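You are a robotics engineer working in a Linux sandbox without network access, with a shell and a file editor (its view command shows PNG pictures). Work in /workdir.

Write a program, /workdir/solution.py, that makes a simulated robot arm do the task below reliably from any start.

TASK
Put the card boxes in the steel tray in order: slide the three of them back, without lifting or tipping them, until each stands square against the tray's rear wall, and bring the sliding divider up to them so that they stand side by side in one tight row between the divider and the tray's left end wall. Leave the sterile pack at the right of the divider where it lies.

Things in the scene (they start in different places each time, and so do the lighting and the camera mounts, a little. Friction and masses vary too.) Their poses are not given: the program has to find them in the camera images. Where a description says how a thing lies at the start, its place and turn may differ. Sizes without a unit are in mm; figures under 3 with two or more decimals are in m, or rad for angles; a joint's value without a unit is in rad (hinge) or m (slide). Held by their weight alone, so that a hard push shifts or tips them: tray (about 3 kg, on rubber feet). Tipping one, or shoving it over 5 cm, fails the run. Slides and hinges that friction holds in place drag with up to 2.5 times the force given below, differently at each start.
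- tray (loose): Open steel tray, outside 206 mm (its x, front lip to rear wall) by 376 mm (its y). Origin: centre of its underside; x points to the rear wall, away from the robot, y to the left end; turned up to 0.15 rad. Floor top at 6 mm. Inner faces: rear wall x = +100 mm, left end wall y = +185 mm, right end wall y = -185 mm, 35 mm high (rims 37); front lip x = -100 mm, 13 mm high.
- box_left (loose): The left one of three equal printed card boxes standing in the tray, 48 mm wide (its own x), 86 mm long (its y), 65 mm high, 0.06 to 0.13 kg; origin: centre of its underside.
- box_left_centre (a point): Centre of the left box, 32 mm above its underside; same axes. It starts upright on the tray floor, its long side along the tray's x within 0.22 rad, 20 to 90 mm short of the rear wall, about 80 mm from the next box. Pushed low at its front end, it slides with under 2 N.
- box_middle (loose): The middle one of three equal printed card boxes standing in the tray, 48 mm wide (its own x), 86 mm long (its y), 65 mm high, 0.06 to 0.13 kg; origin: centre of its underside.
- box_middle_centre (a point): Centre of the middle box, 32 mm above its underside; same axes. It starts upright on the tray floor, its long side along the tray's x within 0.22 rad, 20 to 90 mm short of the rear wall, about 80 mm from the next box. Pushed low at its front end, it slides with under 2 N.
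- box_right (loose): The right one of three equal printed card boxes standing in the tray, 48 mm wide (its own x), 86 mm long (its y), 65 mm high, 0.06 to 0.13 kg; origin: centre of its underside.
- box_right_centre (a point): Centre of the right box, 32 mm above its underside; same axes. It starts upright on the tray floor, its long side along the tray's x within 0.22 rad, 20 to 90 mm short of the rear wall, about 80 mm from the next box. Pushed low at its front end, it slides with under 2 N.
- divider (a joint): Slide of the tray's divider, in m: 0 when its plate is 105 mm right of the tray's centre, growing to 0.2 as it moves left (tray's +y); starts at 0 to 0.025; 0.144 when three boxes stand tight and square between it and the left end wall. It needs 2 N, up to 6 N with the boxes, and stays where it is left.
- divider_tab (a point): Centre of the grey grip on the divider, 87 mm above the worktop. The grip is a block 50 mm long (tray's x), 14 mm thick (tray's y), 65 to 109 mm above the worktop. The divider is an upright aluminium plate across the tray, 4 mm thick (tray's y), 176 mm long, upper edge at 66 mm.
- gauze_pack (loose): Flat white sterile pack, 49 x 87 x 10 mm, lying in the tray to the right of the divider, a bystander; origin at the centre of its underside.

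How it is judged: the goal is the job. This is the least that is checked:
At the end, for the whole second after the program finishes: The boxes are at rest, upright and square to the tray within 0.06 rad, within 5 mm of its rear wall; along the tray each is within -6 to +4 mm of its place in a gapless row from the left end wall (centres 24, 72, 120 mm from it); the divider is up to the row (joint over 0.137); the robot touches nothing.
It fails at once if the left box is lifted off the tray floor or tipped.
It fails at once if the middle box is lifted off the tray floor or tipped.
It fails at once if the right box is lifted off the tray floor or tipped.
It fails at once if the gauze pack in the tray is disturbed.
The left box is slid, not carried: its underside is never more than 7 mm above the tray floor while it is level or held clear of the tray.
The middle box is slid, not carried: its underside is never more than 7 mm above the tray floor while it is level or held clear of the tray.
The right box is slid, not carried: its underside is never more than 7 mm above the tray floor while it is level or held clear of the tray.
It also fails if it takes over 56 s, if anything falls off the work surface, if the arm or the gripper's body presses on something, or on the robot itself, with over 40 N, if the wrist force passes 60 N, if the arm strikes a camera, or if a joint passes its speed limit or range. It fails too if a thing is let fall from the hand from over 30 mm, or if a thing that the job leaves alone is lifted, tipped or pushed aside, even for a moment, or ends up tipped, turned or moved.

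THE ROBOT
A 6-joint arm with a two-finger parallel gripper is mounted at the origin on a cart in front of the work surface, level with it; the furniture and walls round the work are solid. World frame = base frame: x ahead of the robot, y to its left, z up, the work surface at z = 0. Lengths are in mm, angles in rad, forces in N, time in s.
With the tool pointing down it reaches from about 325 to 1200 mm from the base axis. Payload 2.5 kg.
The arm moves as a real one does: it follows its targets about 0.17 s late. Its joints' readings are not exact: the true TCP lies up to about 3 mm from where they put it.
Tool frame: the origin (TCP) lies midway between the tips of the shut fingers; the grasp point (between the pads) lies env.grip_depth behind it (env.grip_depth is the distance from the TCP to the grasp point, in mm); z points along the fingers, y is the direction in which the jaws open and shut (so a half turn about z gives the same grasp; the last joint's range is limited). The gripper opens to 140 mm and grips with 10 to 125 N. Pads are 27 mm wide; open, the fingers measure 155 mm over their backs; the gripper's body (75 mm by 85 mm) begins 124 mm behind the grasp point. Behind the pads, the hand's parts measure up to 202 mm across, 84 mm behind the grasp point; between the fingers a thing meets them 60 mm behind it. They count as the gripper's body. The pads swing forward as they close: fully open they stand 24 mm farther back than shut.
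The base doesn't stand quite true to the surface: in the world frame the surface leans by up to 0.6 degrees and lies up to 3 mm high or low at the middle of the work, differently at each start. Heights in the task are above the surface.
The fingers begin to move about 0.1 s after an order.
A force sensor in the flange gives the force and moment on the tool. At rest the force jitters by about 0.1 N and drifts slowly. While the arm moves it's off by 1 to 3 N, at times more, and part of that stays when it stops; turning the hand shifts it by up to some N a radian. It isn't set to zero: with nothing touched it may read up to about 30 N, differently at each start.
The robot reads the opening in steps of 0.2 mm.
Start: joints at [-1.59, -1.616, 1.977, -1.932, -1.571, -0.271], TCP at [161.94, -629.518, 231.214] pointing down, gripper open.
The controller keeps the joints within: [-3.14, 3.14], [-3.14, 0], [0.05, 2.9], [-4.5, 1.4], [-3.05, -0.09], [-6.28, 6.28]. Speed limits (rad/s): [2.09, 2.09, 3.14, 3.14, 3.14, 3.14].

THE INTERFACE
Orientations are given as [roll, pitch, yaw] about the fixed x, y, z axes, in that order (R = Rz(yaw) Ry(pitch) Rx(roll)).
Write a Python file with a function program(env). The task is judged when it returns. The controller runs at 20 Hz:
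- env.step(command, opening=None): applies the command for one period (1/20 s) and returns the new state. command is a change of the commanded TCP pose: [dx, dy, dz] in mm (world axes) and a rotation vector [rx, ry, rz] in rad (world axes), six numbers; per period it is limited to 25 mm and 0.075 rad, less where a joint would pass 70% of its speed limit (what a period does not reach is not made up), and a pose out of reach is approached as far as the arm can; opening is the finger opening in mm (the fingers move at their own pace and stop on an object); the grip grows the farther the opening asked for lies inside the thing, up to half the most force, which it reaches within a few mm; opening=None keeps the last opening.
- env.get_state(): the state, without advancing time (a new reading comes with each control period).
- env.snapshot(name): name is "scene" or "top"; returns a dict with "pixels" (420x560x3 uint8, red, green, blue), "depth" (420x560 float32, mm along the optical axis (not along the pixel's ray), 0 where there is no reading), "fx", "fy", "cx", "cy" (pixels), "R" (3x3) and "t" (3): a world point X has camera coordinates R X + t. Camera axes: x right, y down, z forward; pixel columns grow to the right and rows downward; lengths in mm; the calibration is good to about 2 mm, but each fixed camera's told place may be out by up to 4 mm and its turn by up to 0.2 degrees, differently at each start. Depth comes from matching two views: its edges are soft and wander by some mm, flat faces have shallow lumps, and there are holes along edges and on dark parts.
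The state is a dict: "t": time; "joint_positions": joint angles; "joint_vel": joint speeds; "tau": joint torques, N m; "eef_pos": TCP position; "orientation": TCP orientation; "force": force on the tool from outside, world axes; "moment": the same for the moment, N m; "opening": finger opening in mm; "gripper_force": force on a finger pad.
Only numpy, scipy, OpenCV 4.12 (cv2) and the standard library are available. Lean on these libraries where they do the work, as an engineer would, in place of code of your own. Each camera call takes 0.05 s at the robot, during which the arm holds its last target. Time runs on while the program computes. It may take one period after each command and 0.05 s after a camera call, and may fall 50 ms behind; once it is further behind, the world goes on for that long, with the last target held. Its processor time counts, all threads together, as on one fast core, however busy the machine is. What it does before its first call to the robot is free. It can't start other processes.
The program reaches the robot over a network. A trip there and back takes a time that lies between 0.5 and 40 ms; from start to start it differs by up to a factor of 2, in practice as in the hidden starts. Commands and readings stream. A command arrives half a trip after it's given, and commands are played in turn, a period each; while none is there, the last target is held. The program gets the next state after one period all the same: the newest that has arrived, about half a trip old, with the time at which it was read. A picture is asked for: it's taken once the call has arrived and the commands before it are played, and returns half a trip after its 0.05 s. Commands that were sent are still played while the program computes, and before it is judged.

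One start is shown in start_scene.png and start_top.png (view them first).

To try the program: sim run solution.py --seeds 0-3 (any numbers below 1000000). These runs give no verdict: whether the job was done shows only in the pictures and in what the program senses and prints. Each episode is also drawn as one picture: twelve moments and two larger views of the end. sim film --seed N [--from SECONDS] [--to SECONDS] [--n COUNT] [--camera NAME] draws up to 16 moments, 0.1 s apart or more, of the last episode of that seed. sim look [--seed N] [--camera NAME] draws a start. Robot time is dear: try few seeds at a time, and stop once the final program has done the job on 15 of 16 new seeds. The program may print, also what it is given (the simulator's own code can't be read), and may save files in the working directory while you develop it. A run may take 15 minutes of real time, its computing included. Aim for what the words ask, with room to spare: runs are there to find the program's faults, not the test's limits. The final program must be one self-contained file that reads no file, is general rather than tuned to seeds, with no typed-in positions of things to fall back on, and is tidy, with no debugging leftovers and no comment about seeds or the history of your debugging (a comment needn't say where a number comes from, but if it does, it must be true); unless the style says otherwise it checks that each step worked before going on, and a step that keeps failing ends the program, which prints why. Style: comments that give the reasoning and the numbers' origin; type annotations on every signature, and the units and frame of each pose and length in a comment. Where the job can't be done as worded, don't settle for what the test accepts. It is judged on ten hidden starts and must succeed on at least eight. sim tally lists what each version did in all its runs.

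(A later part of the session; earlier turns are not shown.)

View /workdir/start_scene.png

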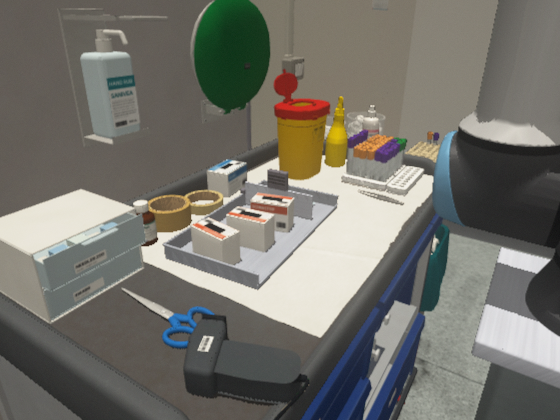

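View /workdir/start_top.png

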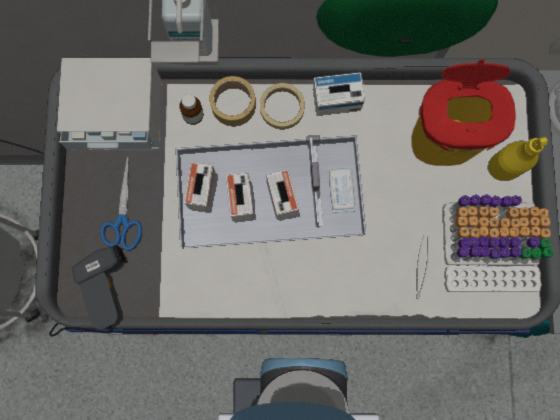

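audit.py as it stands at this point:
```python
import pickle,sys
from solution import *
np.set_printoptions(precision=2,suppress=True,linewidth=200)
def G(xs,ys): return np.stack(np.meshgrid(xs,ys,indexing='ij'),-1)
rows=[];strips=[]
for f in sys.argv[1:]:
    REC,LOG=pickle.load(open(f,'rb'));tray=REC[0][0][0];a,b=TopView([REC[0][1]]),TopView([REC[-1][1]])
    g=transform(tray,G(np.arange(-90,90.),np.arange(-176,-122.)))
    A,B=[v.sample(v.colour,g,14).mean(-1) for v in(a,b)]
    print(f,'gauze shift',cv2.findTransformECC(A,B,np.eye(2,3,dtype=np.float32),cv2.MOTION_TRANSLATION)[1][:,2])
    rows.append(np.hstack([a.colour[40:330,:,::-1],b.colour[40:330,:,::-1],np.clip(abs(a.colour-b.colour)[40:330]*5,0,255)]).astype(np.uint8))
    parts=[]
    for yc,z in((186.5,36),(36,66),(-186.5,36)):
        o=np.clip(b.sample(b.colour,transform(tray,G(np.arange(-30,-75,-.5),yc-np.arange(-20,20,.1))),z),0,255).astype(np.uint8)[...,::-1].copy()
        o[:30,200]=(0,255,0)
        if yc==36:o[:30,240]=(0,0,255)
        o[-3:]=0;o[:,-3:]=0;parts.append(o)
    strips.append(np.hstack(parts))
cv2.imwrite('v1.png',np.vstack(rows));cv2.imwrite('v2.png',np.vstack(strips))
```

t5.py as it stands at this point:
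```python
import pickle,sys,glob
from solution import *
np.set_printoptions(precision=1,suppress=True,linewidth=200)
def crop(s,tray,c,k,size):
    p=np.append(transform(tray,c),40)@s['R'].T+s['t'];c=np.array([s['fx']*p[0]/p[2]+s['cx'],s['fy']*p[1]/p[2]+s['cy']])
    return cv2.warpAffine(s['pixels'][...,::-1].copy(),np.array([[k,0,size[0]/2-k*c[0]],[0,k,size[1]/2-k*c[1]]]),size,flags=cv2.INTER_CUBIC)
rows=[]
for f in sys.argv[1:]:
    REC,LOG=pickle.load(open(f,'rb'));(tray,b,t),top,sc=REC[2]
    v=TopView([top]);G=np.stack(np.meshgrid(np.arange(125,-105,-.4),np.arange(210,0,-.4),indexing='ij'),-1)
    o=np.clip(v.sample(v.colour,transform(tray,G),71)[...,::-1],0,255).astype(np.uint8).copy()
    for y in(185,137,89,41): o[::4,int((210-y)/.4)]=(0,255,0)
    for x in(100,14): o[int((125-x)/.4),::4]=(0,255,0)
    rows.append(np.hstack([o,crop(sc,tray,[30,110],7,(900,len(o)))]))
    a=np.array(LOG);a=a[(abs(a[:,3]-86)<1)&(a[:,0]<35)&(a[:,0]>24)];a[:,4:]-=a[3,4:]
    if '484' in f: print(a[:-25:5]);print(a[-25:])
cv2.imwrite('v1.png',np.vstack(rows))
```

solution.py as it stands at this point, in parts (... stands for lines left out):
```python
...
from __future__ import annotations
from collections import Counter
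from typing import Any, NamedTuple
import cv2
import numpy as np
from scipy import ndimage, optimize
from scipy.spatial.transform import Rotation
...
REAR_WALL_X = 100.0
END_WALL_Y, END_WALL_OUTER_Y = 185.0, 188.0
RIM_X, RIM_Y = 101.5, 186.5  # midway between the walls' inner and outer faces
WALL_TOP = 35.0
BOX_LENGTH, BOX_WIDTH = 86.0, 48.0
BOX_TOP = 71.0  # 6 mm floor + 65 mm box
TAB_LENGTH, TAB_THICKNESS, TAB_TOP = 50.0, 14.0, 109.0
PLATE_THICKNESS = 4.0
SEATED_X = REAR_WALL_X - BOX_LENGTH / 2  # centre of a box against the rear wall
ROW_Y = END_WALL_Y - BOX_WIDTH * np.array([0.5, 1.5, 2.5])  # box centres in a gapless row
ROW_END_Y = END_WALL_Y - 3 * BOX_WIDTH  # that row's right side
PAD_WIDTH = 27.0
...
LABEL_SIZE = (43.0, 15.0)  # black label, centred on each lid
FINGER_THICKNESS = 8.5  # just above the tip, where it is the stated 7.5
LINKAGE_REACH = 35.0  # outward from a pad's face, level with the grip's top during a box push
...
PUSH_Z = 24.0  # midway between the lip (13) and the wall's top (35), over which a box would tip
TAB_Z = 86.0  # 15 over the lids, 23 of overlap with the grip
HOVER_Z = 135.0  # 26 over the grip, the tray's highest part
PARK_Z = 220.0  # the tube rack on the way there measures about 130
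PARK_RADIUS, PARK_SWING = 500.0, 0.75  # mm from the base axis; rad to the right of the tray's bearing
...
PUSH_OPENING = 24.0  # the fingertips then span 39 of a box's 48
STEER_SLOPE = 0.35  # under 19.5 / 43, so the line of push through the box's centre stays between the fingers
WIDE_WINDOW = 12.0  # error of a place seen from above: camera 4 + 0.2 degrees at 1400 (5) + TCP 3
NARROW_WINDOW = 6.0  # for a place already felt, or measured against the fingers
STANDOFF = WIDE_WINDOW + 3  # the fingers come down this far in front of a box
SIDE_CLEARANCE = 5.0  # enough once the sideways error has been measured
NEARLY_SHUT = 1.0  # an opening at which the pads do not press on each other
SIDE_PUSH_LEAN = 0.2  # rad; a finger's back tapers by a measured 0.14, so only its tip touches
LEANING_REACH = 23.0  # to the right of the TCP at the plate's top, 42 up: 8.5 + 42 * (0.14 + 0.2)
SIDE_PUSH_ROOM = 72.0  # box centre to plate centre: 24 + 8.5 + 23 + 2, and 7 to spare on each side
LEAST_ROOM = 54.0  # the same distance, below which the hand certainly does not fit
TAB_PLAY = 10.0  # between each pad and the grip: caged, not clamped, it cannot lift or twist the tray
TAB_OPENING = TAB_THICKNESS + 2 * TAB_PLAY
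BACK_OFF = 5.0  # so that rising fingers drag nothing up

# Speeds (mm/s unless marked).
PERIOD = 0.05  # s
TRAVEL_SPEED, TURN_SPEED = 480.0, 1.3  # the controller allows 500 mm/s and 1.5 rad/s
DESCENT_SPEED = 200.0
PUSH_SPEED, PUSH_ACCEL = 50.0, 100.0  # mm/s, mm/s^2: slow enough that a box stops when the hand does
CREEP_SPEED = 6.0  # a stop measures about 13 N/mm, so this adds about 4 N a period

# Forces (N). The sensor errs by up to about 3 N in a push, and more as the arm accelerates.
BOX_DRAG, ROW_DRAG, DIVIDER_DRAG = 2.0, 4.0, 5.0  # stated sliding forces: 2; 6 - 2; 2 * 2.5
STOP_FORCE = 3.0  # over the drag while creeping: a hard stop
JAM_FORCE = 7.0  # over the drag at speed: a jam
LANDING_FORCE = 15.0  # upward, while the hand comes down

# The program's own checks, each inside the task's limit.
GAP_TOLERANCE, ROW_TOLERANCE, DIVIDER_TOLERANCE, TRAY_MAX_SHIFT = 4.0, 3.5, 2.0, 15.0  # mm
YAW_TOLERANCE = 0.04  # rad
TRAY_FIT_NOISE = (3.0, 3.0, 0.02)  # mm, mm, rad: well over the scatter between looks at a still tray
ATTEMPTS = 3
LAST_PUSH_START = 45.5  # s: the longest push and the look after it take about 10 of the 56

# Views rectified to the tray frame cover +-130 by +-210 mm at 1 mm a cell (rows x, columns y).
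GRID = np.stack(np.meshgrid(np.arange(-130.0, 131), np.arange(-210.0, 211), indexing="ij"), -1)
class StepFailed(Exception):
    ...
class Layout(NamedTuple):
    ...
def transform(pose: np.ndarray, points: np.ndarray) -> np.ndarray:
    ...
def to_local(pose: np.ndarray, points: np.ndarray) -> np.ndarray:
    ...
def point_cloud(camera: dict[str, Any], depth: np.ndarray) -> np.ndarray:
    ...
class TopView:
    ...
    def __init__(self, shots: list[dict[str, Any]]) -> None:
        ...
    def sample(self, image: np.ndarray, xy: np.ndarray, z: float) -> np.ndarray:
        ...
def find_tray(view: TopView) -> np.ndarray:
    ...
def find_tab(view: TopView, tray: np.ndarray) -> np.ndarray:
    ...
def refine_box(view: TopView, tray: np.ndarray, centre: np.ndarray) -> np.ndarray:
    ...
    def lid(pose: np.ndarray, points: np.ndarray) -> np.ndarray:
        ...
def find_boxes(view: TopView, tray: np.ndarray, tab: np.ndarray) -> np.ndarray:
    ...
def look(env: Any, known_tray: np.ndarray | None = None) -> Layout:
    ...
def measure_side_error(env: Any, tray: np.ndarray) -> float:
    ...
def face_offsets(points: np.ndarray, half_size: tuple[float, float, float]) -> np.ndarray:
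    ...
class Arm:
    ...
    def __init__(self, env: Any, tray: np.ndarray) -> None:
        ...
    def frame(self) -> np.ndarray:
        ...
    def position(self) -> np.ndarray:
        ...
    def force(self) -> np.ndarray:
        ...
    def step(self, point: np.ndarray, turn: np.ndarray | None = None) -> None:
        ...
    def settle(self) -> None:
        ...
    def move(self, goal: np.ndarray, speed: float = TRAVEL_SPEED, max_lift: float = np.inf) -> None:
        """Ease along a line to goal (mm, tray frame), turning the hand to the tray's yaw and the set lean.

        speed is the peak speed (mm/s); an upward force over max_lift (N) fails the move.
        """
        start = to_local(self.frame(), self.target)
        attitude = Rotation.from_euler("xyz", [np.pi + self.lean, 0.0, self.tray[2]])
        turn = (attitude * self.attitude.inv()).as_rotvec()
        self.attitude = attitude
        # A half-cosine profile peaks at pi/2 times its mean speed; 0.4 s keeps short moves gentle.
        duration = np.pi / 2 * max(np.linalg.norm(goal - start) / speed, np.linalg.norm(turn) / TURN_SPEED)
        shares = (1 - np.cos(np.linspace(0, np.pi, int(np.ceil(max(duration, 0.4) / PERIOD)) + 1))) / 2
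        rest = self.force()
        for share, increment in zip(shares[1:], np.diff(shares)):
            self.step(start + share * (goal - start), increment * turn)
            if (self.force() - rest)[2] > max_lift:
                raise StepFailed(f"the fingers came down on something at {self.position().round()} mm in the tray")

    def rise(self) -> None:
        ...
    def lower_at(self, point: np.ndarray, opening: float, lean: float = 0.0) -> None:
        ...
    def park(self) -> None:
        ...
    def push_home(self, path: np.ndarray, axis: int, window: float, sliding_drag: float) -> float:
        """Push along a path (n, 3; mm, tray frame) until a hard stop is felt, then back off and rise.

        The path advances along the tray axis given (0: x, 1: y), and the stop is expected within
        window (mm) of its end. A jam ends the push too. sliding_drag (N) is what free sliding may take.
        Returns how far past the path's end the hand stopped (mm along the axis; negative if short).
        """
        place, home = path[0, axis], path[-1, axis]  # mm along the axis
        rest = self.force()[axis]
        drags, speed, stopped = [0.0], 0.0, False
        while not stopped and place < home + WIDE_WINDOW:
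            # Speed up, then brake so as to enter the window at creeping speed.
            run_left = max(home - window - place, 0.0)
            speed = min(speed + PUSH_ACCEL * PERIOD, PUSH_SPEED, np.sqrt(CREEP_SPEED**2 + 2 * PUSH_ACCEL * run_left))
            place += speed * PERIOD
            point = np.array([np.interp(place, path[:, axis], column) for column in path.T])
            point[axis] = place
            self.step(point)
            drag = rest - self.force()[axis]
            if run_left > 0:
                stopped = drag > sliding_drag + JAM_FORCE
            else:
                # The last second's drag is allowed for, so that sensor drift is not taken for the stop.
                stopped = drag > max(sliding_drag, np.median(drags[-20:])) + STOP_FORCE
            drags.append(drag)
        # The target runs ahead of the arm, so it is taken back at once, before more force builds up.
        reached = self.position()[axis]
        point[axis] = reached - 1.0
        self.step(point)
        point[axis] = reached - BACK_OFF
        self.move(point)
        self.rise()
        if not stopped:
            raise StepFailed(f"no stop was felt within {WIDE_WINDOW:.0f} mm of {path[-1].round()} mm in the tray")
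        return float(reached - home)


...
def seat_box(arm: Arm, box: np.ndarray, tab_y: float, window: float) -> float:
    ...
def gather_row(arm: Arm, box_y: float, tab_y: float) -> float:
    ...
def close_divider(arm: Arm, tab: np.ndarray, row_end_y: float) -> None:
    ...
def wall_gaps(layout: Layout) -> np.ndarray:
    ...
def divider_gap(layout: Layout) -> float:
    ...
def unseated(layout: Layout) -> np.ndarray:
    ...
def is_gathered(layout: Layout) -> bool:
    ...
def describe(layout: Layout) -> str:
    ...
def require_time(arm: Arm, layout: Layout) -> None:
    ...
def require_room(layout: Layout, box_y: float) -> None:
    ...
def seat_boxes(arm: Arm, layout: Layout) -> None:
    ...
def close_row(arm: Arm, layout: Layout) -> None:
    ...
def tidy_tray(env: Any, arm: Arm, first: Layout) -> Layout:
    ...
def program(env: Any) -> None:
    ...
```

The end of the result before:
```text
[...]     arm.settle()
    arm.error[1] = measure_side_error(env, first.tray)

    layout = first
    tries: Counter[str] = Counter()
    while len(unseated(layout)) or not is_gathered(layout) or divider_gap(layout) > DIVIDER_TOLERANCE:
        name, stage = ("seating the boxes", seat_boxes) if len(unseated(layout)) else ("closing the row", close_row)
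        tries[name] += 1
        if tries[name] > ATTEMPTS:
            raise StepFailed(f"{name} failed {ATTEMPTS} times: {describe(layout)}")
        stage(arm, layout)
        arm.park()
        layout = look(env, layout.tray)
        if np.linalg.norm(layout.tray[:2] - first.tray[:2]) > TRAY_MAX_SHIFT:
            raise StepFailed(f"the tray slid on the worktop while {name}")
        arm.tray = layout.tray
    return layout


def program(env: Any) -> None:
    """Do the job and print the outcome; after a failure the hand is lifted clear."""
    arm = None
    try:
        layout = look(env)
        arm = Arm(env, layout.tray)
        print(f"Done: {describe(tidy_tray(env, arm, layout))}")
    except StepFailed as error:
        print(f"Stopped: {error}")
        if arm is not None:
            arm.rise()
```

```bash
cd /workdir; python3 - <<'E'
s=open('solution.py').read()
def rep(a,b):
    global s
    assert s.count(a)==1,a
    s=s.replace(a,b)
rep("> max_lift:\n","> max_lift:\n                self.step(self.position())  # takes back the target's lead, which would press on\n")
rep("hand certainly does","hand does")
open('solution.py','w').write(s)
E
for k in BOX:12 DIVIDER:7; do cat solution.py > fault.py; cat >> fault.py <<E

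_p=Arm.push_home;_once=[]
def _f(self,path,axis,w,d):
    if d==${k%:*}_DRAG and not _once:
        _once.append(1);p=path[-1].copy();p[axis]-=${k#*:};self.move(p,60);p[axis]-=5;self.move(p);self.rise();return -${k#*:}+.1
    return _p(self,path,axis,w,d)
Arm.push_home=_f
E
sim run fault.py --seeds $((${k#*:}+20)); done
```

```text
seed 32: ran (46.53 s, 1.04 s of it while the program computed)
  peaks (forces smoothed over 0.04 s; joint_speed as a share of its limit): {'wrist_N': 10.9, 'joint_speed': 0.5}
  printed:
    Done: gaps to the rear wall [0.6 0.8 0.7] mm, turns [0.005 0.005 0.   ] rad, short of their places [-0.9 -1.6 -2. ] mm, gap to the divider's grip -0.6 mm
seed 32 drawn, picture: /workdir/pics/film_20_32.png
1 run
seed 27: ran (44.32 s, 1.16 s of it while the program computed)
  peaks (forces smoothed over 0.04 s; joint_speed as a share of its limit): {'wrist_N': 10.36, 'joint_speed': 0.48}
  printed:
    Done: gaps to the rear wall [-0.3 -0.   0.2] mm, turns [ 0.    0.   -0.01] rad, short of their places [ 0.8  0.3 -0.3] mm, gap to the divider's grip -0.8 mm
seed 27 drawn, picture: /workdir/pics/film_21_27.png
1 run
```

```bash
cd /workdir; sim run solution.py --seeds 100-107
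```

```text
seed 100: ran (40.18 s, 0.77 s of it while the program computed)
  peaks (forces smoothed over 0.04 s; joint_speed as a share of its limit): {'wrist_N': 10.38, 'joint_speed': 0.49}
  printed:
    Done: gaps to the rear wall [-0.  -0.3 -0.6] mm, turns [ 0.    0.   -0.01] rad, short of their places [-0.2 -1.5 -2.1] mm, gap to the divider's grip -2.0 mm
seed 101: ran (38.97 s, 0.82 s of it while the program computed)
  peaks (forces smoothed over 0.04 s; joint_speed as a share of its limit): {'wrist_N': 11.7, 'joint_speed': 0.5}
  printed:
    Done: gaps to the rear wall [ 0.   0.2 -0. ] mm, turns [0.005 0.01  0.015] rad, short of their places [-0.4 -1.4 -2.3] mm, gap to the divider's grip -2.2 mm
seed 102: ran (38.5 s, 0.7 s of it while the program computed)
  peaks (forces smoothed over 0.04 s; joint_speed as a share of its limit): {'wrist_N': 9.98, 'joint_speed': 0.48}
  printed:
    Done: gaps to the rear wall [ 0.1  0.1 -0.4] mm, turns [ 0.     0.005 -0.005] rad, short of their places [-0.1 -0.5 -1.3] mm, gap to the divider's grip -1.3 mm
seed 103: ran (40.24 s, 0.8 s of it while the program computed)
  peaks (forces smoothed over 0.04 s; joint_speed as a share of its limit): {'wrist_N': 10.19, 'joint_speed': 0.48}
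  printed:
    Done: gaps to the rear wall [-1.4 -1.8 -1.4] mm, turns [ 0.     0.    -0.005] rad, short of their places [ 1.   0.  -0.6] mm, gap to the divider's grip -0.5 mm
seed 104: ran (40.13 s, 0.87 s of it while the program computed)
  peaks (forces smoothed over 0.04 s; joint_speed as a share of its limit): {'wrist_N': 11.03, 'joint_speed': 0.51}
  printed:
    Done: gaps to the rear wall [-0.5 -0.7 -1.4] mm, turns [ 0.005  0.    -0.02 ] rad, short of their places [ 0.  -0.3 -1.2] mm, gap to the divider's grip -1.2 mm
seed 105: ran (39.75 s, 0.94 s of it while the program computed)
  peaks (forces smoothed over 0.04 s; joint_speed as a share of its limit): {'wrist_N': 10.88, 'joint_speed': 0.47}
  printed:
    Done: gaps to the rear wall [-1.3 -1.4 -1.8] mm, turns [-0.005 -0.01  -0.015] rad, short of their places [ 0.5 -0.  -0.7] mm, gap to the divider's grip -0.4 mm
seed 106: ran (45.9 s, 1.06 s of it while the program computed)
  peaks (forces smoothed over 0.04 s; joint_speed as a share of its limit): {'wrist_N': 15.14, 'joint_speed': 0.47}
  printed:
    Done: gaps to the rear wall [-0.1 -0.2 -0.4] mm, turns [0.    0.005 0.   ] rad, short of their places [ 0.2 -0.3 -1.3] mm, gap to the divider's grip -0.6 mm
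seed 107: ran (38.97 s, 0.91 s of it while the program computed)
  peaks (forces smoothed over 0.04 s; joint_speed as a share of its limit): {'wrist_N': 10.1, 'joint_speed': 0.48}
  printed:
    Done: gaps to the rear wall [-0.3 -0.4 -0.4] mm, turns [ 0.    0.   -0.01] rad, short of their places [-0.2 -1.1 -2.2] mm, gap to the divider's grip -1.0 mm
seed 100 drawn, picture: /workdir/pics/film_29_100.png
seed 101 drawn, picture: /workdir/pics/film_29_101.png
seed 102 drawn, picture: /workdir/pics/film_29_102.png
seed 103 drawn, picture: /workdir/pics/film_29_103.png
seed 104 drawn, picture: /workdir/pics/film_29_104.png
seed 105 drawn, picture: /workdir/pics/film_29_105.png
seed 106 drawn, picture: /workdir/pics/film_29_106.png
seed 107 drawn, picture: /workdir/pics/film_29_107.png
8 run
```

```bash
cd /workdir; rm data/r_*; cat solution.py dbg_tail.py > dbg.py; sim run dbg.py --seeds 106
```

View /workdir/pics/film_29_106.png

```text
seed 106: ran (46.4 s, 1.18 s of it while the program computed)
  peaks (forces smoothed over 0.04 s; joint_speed as a share of its limit): {'wrist_N': 14.31, 'joint_speed': 0.47}
  printed:
    look t=0.7 [514.126  23.001   0.11 ] [  9.196 -90.41 ] [-13.125 146.998   0.02   10.867  58.112  -0.17   13.373 -23.095  -0.01 ]
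    side -2.41
     push t=6.2-11.2 open 24 stop-home 0.93 peak [11.9  1.4  9.2] drag [3.1 1.  1.9]
     push t=12.9-16.5 open 24 stop-home 1.21 peak [10.3  1.2  7.7] drag [2.7 1.1 2. ]
     push t=18.1-21.6 open 24 stop-home 1.54 peak [11.4  1.1  9. ] drag [2.5 1.1 1.9]
    look t=23.4 [514.126  23.001   0.11 ] [  9.139 -91.082] [ 57.014 146.471   0.005  57.296  59.977  -0.005  57.611 -19.116   0.   ]
     push t=26.0-28.4 open 1 stop-home -26.14 peak [ 7.1 11.4  6.7] drag [4.4 8.  4.4]
    look t=30.4 [514.126  23.001   0.11 ] [  8.851 -90.572] [ 56.814 146.526   0.005  57.321  84.47    0.005  56.792  36.725   0.   ]
     push t=33.0-37.1 open 1 stop-home 3.22 peak [ 4.6 11.6  3.9] drag [3.5 6.6 2.7]
     push t=38.3-43.0 open 34 stop-home -2.05 peak [ 2.6 11.7  2.6] drag [2.6 4.5 2.6]
    look t=45.0 [514.126  23.001   0.11 ] [ 8.89  36.283] [ 56.995 160.681   0.     57.226 113.666   0.005  57.289  66.325   0.   ]
    Done: gaps to the rear wall [ 0.  -0.2 -0.3] mm, turns [0.    0.005 0.   ] rad, short of their places [ 0.3 -0.7 -1.3] mm, gap to the divider's grip -1.0 mm
seed 106 drawn, picture: /workdir/pics/film_30_106.png
1 run
```

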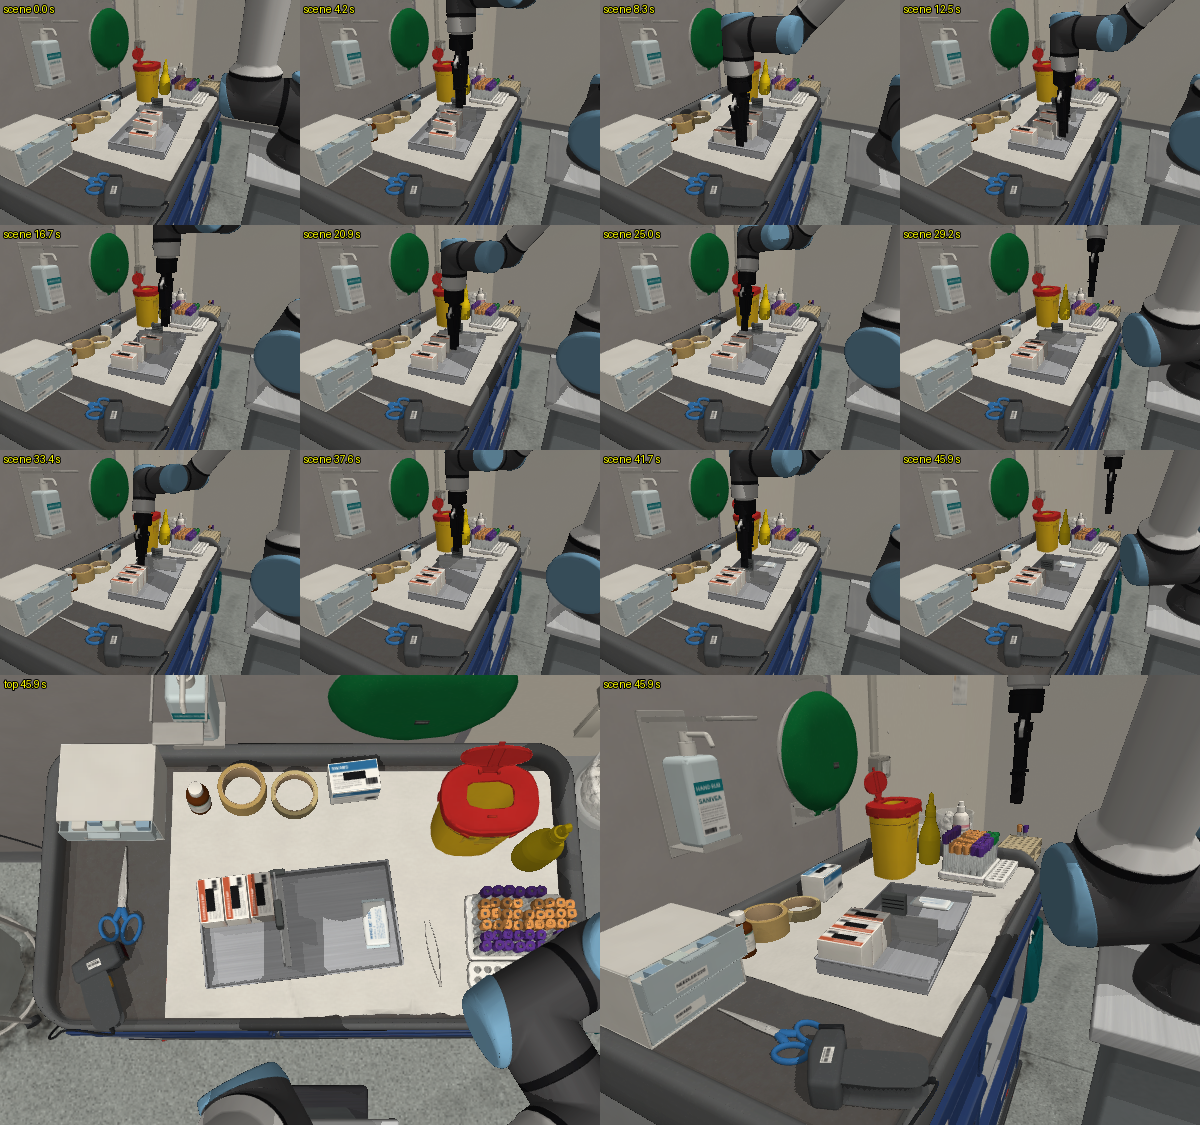

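```bash
cd /workdir; python3 - <<'E'
s=open('solution.py').read()
def rep(a,b):
    global s
    assert s.count(a)==1,a
    s=s.replace(a,b)
rep("        rest = self.force()[axis]\n","        rest = self.force()\n        give = np.zeros(3)  # offset from the path; mm, tray axes\n")
rep("for column in path.T])\n","for column in path.T]) + give\n")
rep("            drag = rest - self.force()[axis]\n","""            load = self.force() - rest
            # The fingers do not slip on what they push, so a path slightly off parallel would rub
            # it ever harder on the floor or wall: the hand gives way to forces across the push.
            excess = load - np.clip(load, -GIVE_DEADBAND, GIVE_DEADBAND)
            give = np.clip(give + GIVE_GAIN * excess, -GIVE_LIMIT, GIVE_LIMIT)
            drag = -load[axis]
""")
rep("\n# The program's own checks","""
# Giving way across a push.
GIVE_DEADBAND = 1.5  # N, above the sensor's usual error at pushing speed
GIVE_GAIN = 0.015  # mm per N and period: at 13 N/mm a fifth of the excess, little enough for the arm's lag
GIVE_LIMIT = 1.5  # mm: the worktop's 0.6 degrees over the longest push

# The program's own checks""")
open('solution.py','w').write(s)
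E
cat solution.py dbg_tail.py > dbg.py; sim run dbg.py --seeds 106
```

```text
seed 106: ran (39.74 s, 0.87 s of it while the program computed)
  peaks (forces smoothed over 0.04 s; joint_speed as a share of its limit): {'wrist_N': 12.99, 'joint_speed': 0.47}
  printed:
    look t=0.6 [514.126  23.001   0.11 ] [  9.196 -90.41 ] [-13.125 146.998   0.02   10.867  58.112  -0.17   13.373 -23.095  -0.01 ]
    side -2.84
     push t=6.1-11.1 open 24 stop-home 0.93 peak [11.7  0.7  9.3] drag [3.  0.7 1.7]
     push t=12.8-16.4 open 24 stop-home 1.21 peak [10.6  1.2  7.5] drag [3.  1.1 2.1]
     push t=18.0-21.5 open 24 stop-home 1.55 peak [11.4  1.4  8.9] drag [2.4 1.4 2.3]
    look t=23.3 [514.126  23.001   0.11 ] [  8.911 -91.032] [ 57.277 146.494   0.005  57.298  59.863  -0.005  57.324 -19.553   0.   ]
     push t=25.9-30.5 open 1 stop-home 2.67 peak [3.5 9.8 3.5] drag [3.5 5.5 2.8]
     push t=31.7-36.4 open 34 stop-home -1.96 peak [ 2.3 10.7  2.7] drag [2.3 4.4 2.7]
    look t=38.3 [514.126  23.001   0.11 ] [ 9.555 35.851] [ 56.793 160.926   0.005  57.262 113.541   0.005  57.027  66.433   0.   ]
    Done: gaps to the rear wall [ 0.2 -0.3 -0. ] mm, turns [0.005 0.005 0.   ] rad, short of their places [ 0.1 -0.5 -1.4] mm, gap to the divider's grip -0.4 mm
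seed 106 drawn, picture: /workdir/pics/film_31_106.png
1 run
```

```bash
cd /workdir; grep -c GIVE_ solution.py; sim run solution.py --seeds 200-207; sim run solution.py --seeds 208-215; sim tally
python3 - <<'E'
import cv2,glob,numpy as np
T=[]
for s in range(200,216):
    f=glob.glob(f'pics/film_*_{s}.png')
    im=cv2.imread(f[0])[750:1030,120:470].copy() if f else np.zeros((280,350,3),np.uint8)
    cv2.putText(im,str(s),(5,270),0,.6,(0,0,255),2);T.append(cv2.resize(im,None,fx=1.25,fy=1.25,interpolation=cv2.INTER_CUBIC))
cv2.imwrite('v1.png',np.vstack([np.hstack(T[i:i+4]) for i in range(0,16,4)]))
E
```

View /workdir/v1.png

```text
5
seed 200: ran (39.7 s, 0.89 s of it while the program computed)
  peaks (forces smoothed over 0.04 s; joint_speed as a share of its limit): {'wrist_N': 10.88, 'joint_speed': 0.48}
  printed:
    Done: gaps to the rear wall [0.1 0.2 0.1] mm, turns [ 0.005  0.005 -0.015] rad, short of their places [-0.1 -0.6 -1.3] mm, gap to the divider's grip -0.9 mm
seed 201: ran (39.25 s, 0.73 s of it while the program computed)
  peaks (forces smoothed over 0.04 s; joint_speed as a share of its limit): {'wrist_N': 10.18, 'joint_speed': 0.48}
  printed:
    Done: gaps to the rear wall [-1.3 -0.6 -0.4] mm, turns [-0.005  0.    -0.01 ] rad, short of their places [ 1.5  0.8 -0. ] mm, gap to the divider's grip -0.6 mm
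seed 202: ran (38.99 s, 0.88 s of it while the program computed)
  peaks (forces smoothed over 0.04 s; joint_speed as a share of its limit): {'wrist_N': 10.55, 'joint_speed': 0.48}
  printed:
    Done: gaps to the rear wall [-1.4 -1.4 -1.1] mm, turns [-0.005 -0.005 -0.035] rad, short of their places [ 0.9  0.2 -0.9] mm, gap to the divider's grip -0.5 mm
seed 203: ran (40.12 s, 0.66 s of it while the program computed)
  peaks (forces smoothed over 0.04 s; joint_speed as a share of its limit): {'wrist_N': 10.87, 'joint_speed': 0.48}
  printed:
    Done: gaps to the rear wall [-0.6 -0.4 -0. ] mm, turns [ 0.005  0.005 -0.005] rad, short of their places [-0.5 -1.2 -1.5] mm, gap to the divider's grip -0.5 mm
seed 204: ran (39.53 s, 0.8 s of it while the program computed)
  peaks (forces smoothed over 0.04 s; joint_speed as a share of its limit): {'wrist_N': 10.02, 'joint_speed': 0.47}
  printed:
    Done: gaps to the rear wall [-1.8 -1.7 -1.5] mm, turns [-0.005  0.    -0.01 ] rad, short of their places [ 0.4 -0.1 -1. ] mm, gap to the divider's grip -1.2 mm
seed 205: ran (38.88 s, 0.77 s of it while the program computed)
  peaks (forces smoothed over 0.04 s; joint_speed as a share of its limit): {'wrist_N': 10.81, 'joint_speed': 0.49}
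  printed:
    Done: gaps to the rear wall [-0.2 -0.7 -1. ] mm, turns [ 0.01   0.005 -0.005] rad, short of their places [-1.3 -1.9 -2. ] mm, gap to the divider's grip 0.6 mm
seed 206: ran (38.8 s, 0.81 s of it while the program computed)
  peaks (forces smoothed over 0.04 s; joint_speed as a share of its limit): {'wrist_N': 10.2, 'joint_speed': 0.49}
  printed:
    Done: gaps to the rear wall [-1.4 -1.4 -1.1] mm, turns [ 0.    0.   -0.02] rad, short of their places [ 0.9  0.  -1. ] mm, gap to the divider's grip 0.6 mm
seed 207: ran (40.49 s, 0.97 s of it while the program computed)
  peaks (forces smoothed over 0.04 s; joint_speed as a share of its limit): {'wrist_N': 12.12, 'joint_speed': 0.48}
  printed:
    Done: gaps to the rear wall [-1.6 -1.1 -0.8] mm, turns [0.005 0.005 0.005] rad, short of their places [-1.2 -1.9 -2.4] mm, gap to the divider's grip 0.3 mm
seed 200 drawn, picture: /workdir/pics/film_39_200.png
seed 201 drawn, picture: /workdir/pics/film_39_201.png
seed 202 drawn, picture: /workdir/pics/film_39_202.png
seed 203 drawn, picture: /workdir/pics/film_39_203.png
seed 204 drawn, picture: /workdir/pics/film_39_204.png
seed 205 drawn, picture: /workdir/pics/film_39_205.png
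seed 206 drawn, picture: /workdir/pics/film_39_206.png
seed 207 drawn, picture: /workdir/pics/film_39_207.png
8 run
seed 208: ran (39.23 s, 0.87 s of it while the program computed)
  peaks (forces smoothed over 0.04 s; joint_speed as a share of its limit): {'wrist_N': 12.37, 'joint_speed': 0.47}
  printed:
    Done: gaps to the rear wall [-1.3 -1.3 -1.8] mm, turns [0.005 0.005 0.   ] rad, short of their places [ 0.6 -0.1 -1.1] mm, gap to the divider's grip 1.1 mm
seed 209: ran (39.63 s, 0.9 s of it while the program computed)
  peaks (forces smoothed over 0.04 s; joint_speed as a share of its limit): {'wrist_N': 10.9, 'joint_speed': 0.48}
  printed:
    Done: gaps to the rear wall [-0.4 -0.2  0.1] mm, turns [ 0.    0.   -0.03] rad, short of their places [-0.3 -1.2 -2.3] mm, gap to the divider's grip -0.5 mm
seed 210: ran (39.64 s, 0.82 s of it while the program computed)
  peaks (forces smoothed over 0.04 s; joint_speed as a share of its limit): {'wrist_N': 10.8, 'joint_speed': 0.48}
  printed:
    Done: gaps to the rear wall [0.  0.3 0.3] mm, turns [-0.005  0.    -0.02 ] rad, short of their places [-0.9 -2.  -2.6] mm, gap to the divider's grip -1.7 mm
seed 211: ran (39.53 s, 0.82 s of it while the program computed)
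  peaks (forces smoothed over 0.04 s; joint_speed as a share of its limit): {'wrist_N': 12.84, 'joint_speed': 0.49}
  printed:
    Done: gaps to the rear wall [-1.5 -1.4 -0.9] mm, turns [ 0.     0.    -0.005] rad, short of their places [3.2 2.5 1.5] mm, gap to the divider's grip 1.7 mm
seed 212: ran (39.48 s, 0.87 s of it while the program computed)
  peaks (forces smoothed over 0.04 s; joint_speed as a share of its limit): {'wrist_N': 9.91, 'joint_speed': 0.48}
  printed:
    Done: gaps to the rear wall [1.  0.2 0.4] mm, turns [ 0.005  0.    -0.005] rad, short of their places [ 0.3  0.  -0.7] mm, gap to the divider's grip -0.5 mm
seed 213: ran (40.4 s, 0.87 s of it while the program computed)
  peaks (forces smoothed over 0.04 s; joint_speed as a share of its limit): {'wrist_N': 11.06, 'joint_speed': 0.5}
  printed:
    Done: gaps to the rear wall [1.2 0.5 0.6] mm, turns [0.005 0.005 0.   ] rad, short of their places [-0.8 -1.2 -2. ] mm, gap to the divider's grip -0.0 mm
seed 214: ran (39.73 s, 0.88 s of it while the program computed)
  peaks (forces smoothed over 0.04 s; joint_speed as a share of its limit): {'wrist_N': 10.5, 'joint_speed': 0.48}
  printed:
    Done: gaps to the rear wall [-0.3 -0.5 -0.2] mm, turns [ 0.     0.    -0.015] rad, short of their places [ 0.4 -0.3 -0.7] mm, gap to the divider's grip -2.7 mm
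seed 215: ran (39.57 s, 0.64 s of it while the program computed)
  peaks (forces smoothed over 0.04 s; joint_speed as a share of its limit): {'wrist_N': 12.14, 'joint_speed': 0.47}
  printed:
    Done: gaps to the rear wall [-1.  -1.1 -1.2] mm, turns [ 0.     0.    -0.025] rad, short of their places [-0.7 -1.2 -2.1] mm, gap to the divider's grip -2.0 mm
seed 208 drawn, picture: /workdir/pics/film_47_208.png
seed 209 drawn, picture: /workdir/pics/film_47_209.png
seed 210 drawn, picture: /workdir/pics/film_47_210.png
seed 211 drawn, picture: /workdir/pics/film_47_211.png
seed 212 drawn, picture: /workdir/pics/film_47_212.png
seed 213 drawn, picture: /workdir/pics/film_47_213.png
seed 214 drawn, picture: /workdir/pics/film_47_214.png
seed 215 drawn, picture: /workdir/pics/film_47_215.png
8 run
version 1, grab.py: 6 runs, on seeds 0-5; peak wrist force 0 N, highest fall 0 mm, largest shift of a thing to be left alone 0 mm
version 2, exp.py: 1 runs, on seeds 2; peak wrist force 25 N, highest fall 0 mm, largest shift of a thing to be left alone 0 mm
version 3, dbg.py: 3 runs, on seeds 2-4; peak wrist force 14 N, highest fall 0 mm, largest shift of a thing to be left alone 0 mm
version 4, dbg.py: 3 runs, on seeds 2-4; peak wrist force 11 N, highest fall 0 mm, largest shift of a thing to be left alone 0 mm
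version 5, dbg.py: 6 runs, on seeds 10-15; peak wrist force 13 N, highest fall 0 mm, largest shift of a thing to be left alone 0 mm
version 6, fault.py: 1 runs, on seeds 32; peak wrist force 11 N, highest fall 0 mm, largest shift of a thing to be left alone 0 mm
version 7, fault.py: 1 runs, on seeds 27; peak wrist force 10 N, highest fall 0 mm, largest shift of a thing to be left alone 0 mm
version 8, solution.py: 8 runs, on seeds 100-107; peak wrist force 15 N, highest fall 0 mm, largest shift of a thing to be left alone 0 mm
version 9, dbg.py: 1 runs, on seeds 106; peak wrist force 14 N, highest fall 0 mm, largest shift of a thing to be left alone 0 mm
version 10, dbg.py: 1 runs, on seeds 106; peak wrist force 13 N, highest fall 0 mm, largest shift of a thing to be left alone 0 mm
version 11, solution.py as it stands: 16 runs, on seeds 200-215; peak wrist force 13 N, highest fall 0 mm, largest shift of a thing to be left alone 0 mm
```

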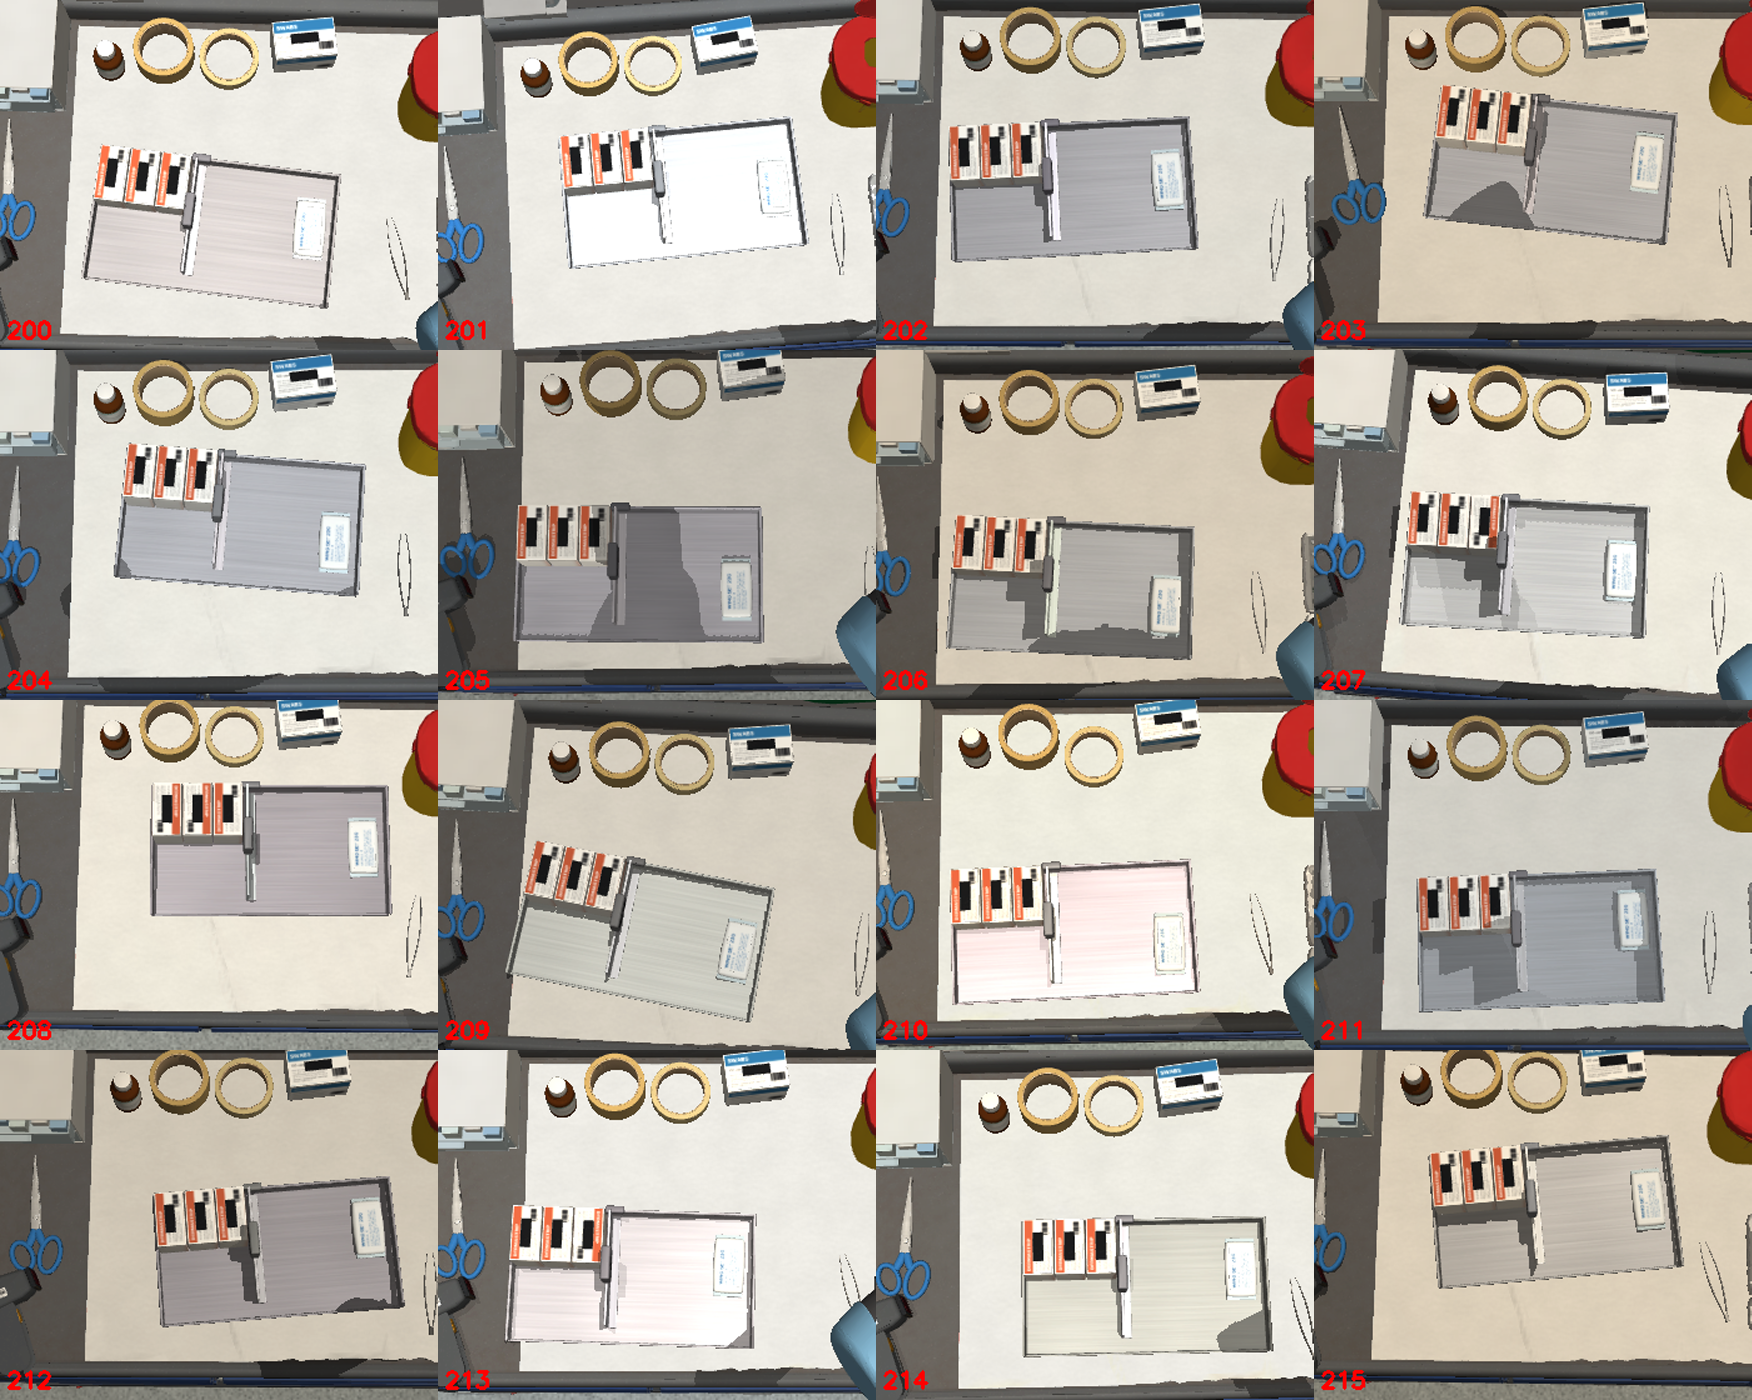

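```bash
cd /workdir; rm data/r_*; sim run dbg.py --seeds 211; python3 audit.py data/r_* >/dev/null; cp v2.png v3.png; python3 t5.py data/r_* >/dev/null; python3 -c "
import cv2,numpy as np
a,b=cv2.imread('v1.png'),cv2.imread('v3.png');cv2.imwrite('v1.png',np.vstack([a[:,:1200],b]))"
```

View /workdir/v1.png

```text
seed 211: ran (46.69 s, 1.12 s of it while the program computed)
  peaks (forces smoothed over 0.04 s; joint_speed as a share of its limit): {'wrist_N': 11.45, 'joint_speed': 0.49}
  printed:
    look t=0.6 [475.349  36.772   0.048] [  9.465 -85.765] [ -7.423 146.189   0.02    6.222  62.899   0.005  -3.45  -23.317   0.195]
    side 1.61
     push t=6.1-10.9 open 24 stop-home 0.87 peak [8.2 0.9 7. ] drag [1.5 0.8 1.6]
     push t=12.8-16.5 open 19 stop-home -0.24 peak [8.6 0.6 6.6] drag [2.5 0.6 1.7]
     push t=18.1-21.6 open 24 stop-home 0.32 peak [10.6  0.6  8.2] drag [2.5 0.6 1.7]
    look t=23.7 [475.349  36.772   0.048] [ 10.27  -85.056] [ 58.69  146.058   0.     58.357  62.911   0.005  57.422 -14.679   0.   ]
     push t=26.2-30.7 open 1 stop-home 3.34 peak [ 1.7 10.   3.9] drag [0.8 4.1 2.1]
     push t=31.9-36.5 open 34 stop-home -1.87 peak [1.9 9.9 2. ] drag [1.9 3.3 2. ]
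    look t=38.5 [475.349  36.772   0.048] [11.383 30.42 ] [ 58.795 158.039   0.     58.436 110.705   0.     58.098  63.432  -0.005]
     push t=40.7-43.4 open 34 stop-home 1.46 peak [ 1.  11.1  1.9] drag [0.6 0.3 0.8]
    look t=45.3 [475.349  36.772   0.048] [10.666 30.809] [ 58.615 157.959   0.     58.225 110.995   0.     57.758  63.489  -0.005]
    Done: gaps to the rear wall [-1.6 -1.2 -0.8] mm, turns [ 0.     0.    -0.005] rad, short of their places [3.  2.  1.5] mm, gap to the divider's grip 1.7 mm
seed 211 drawn, picture: /workdir/pics/film_48_211.png
1 run
```

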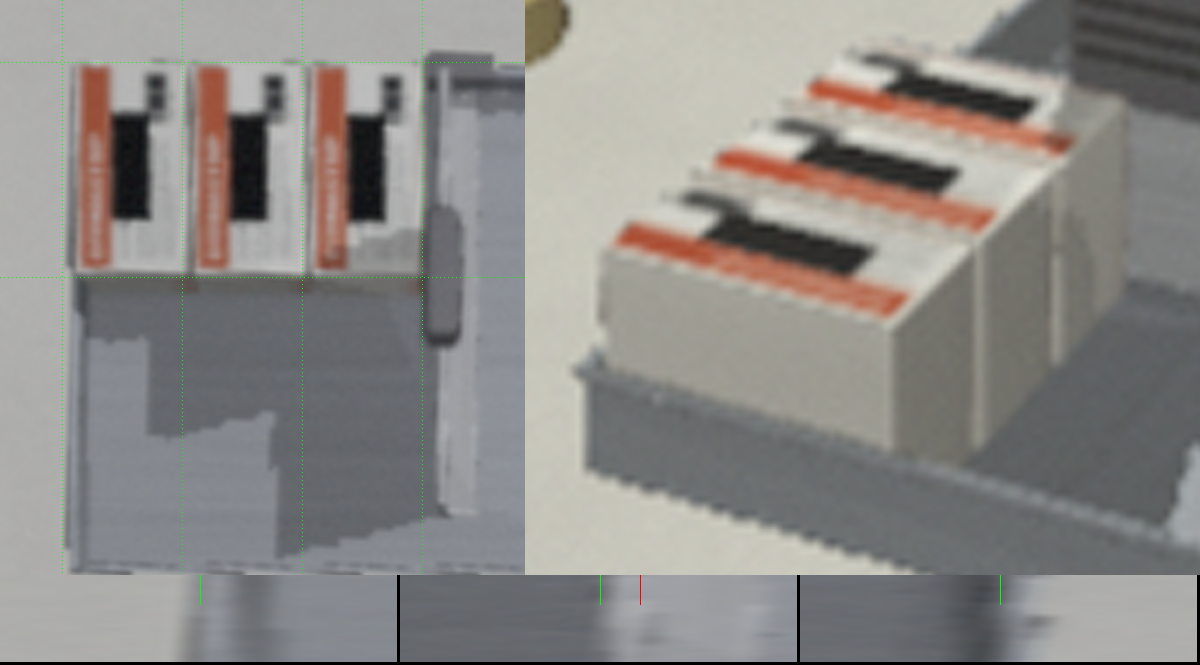

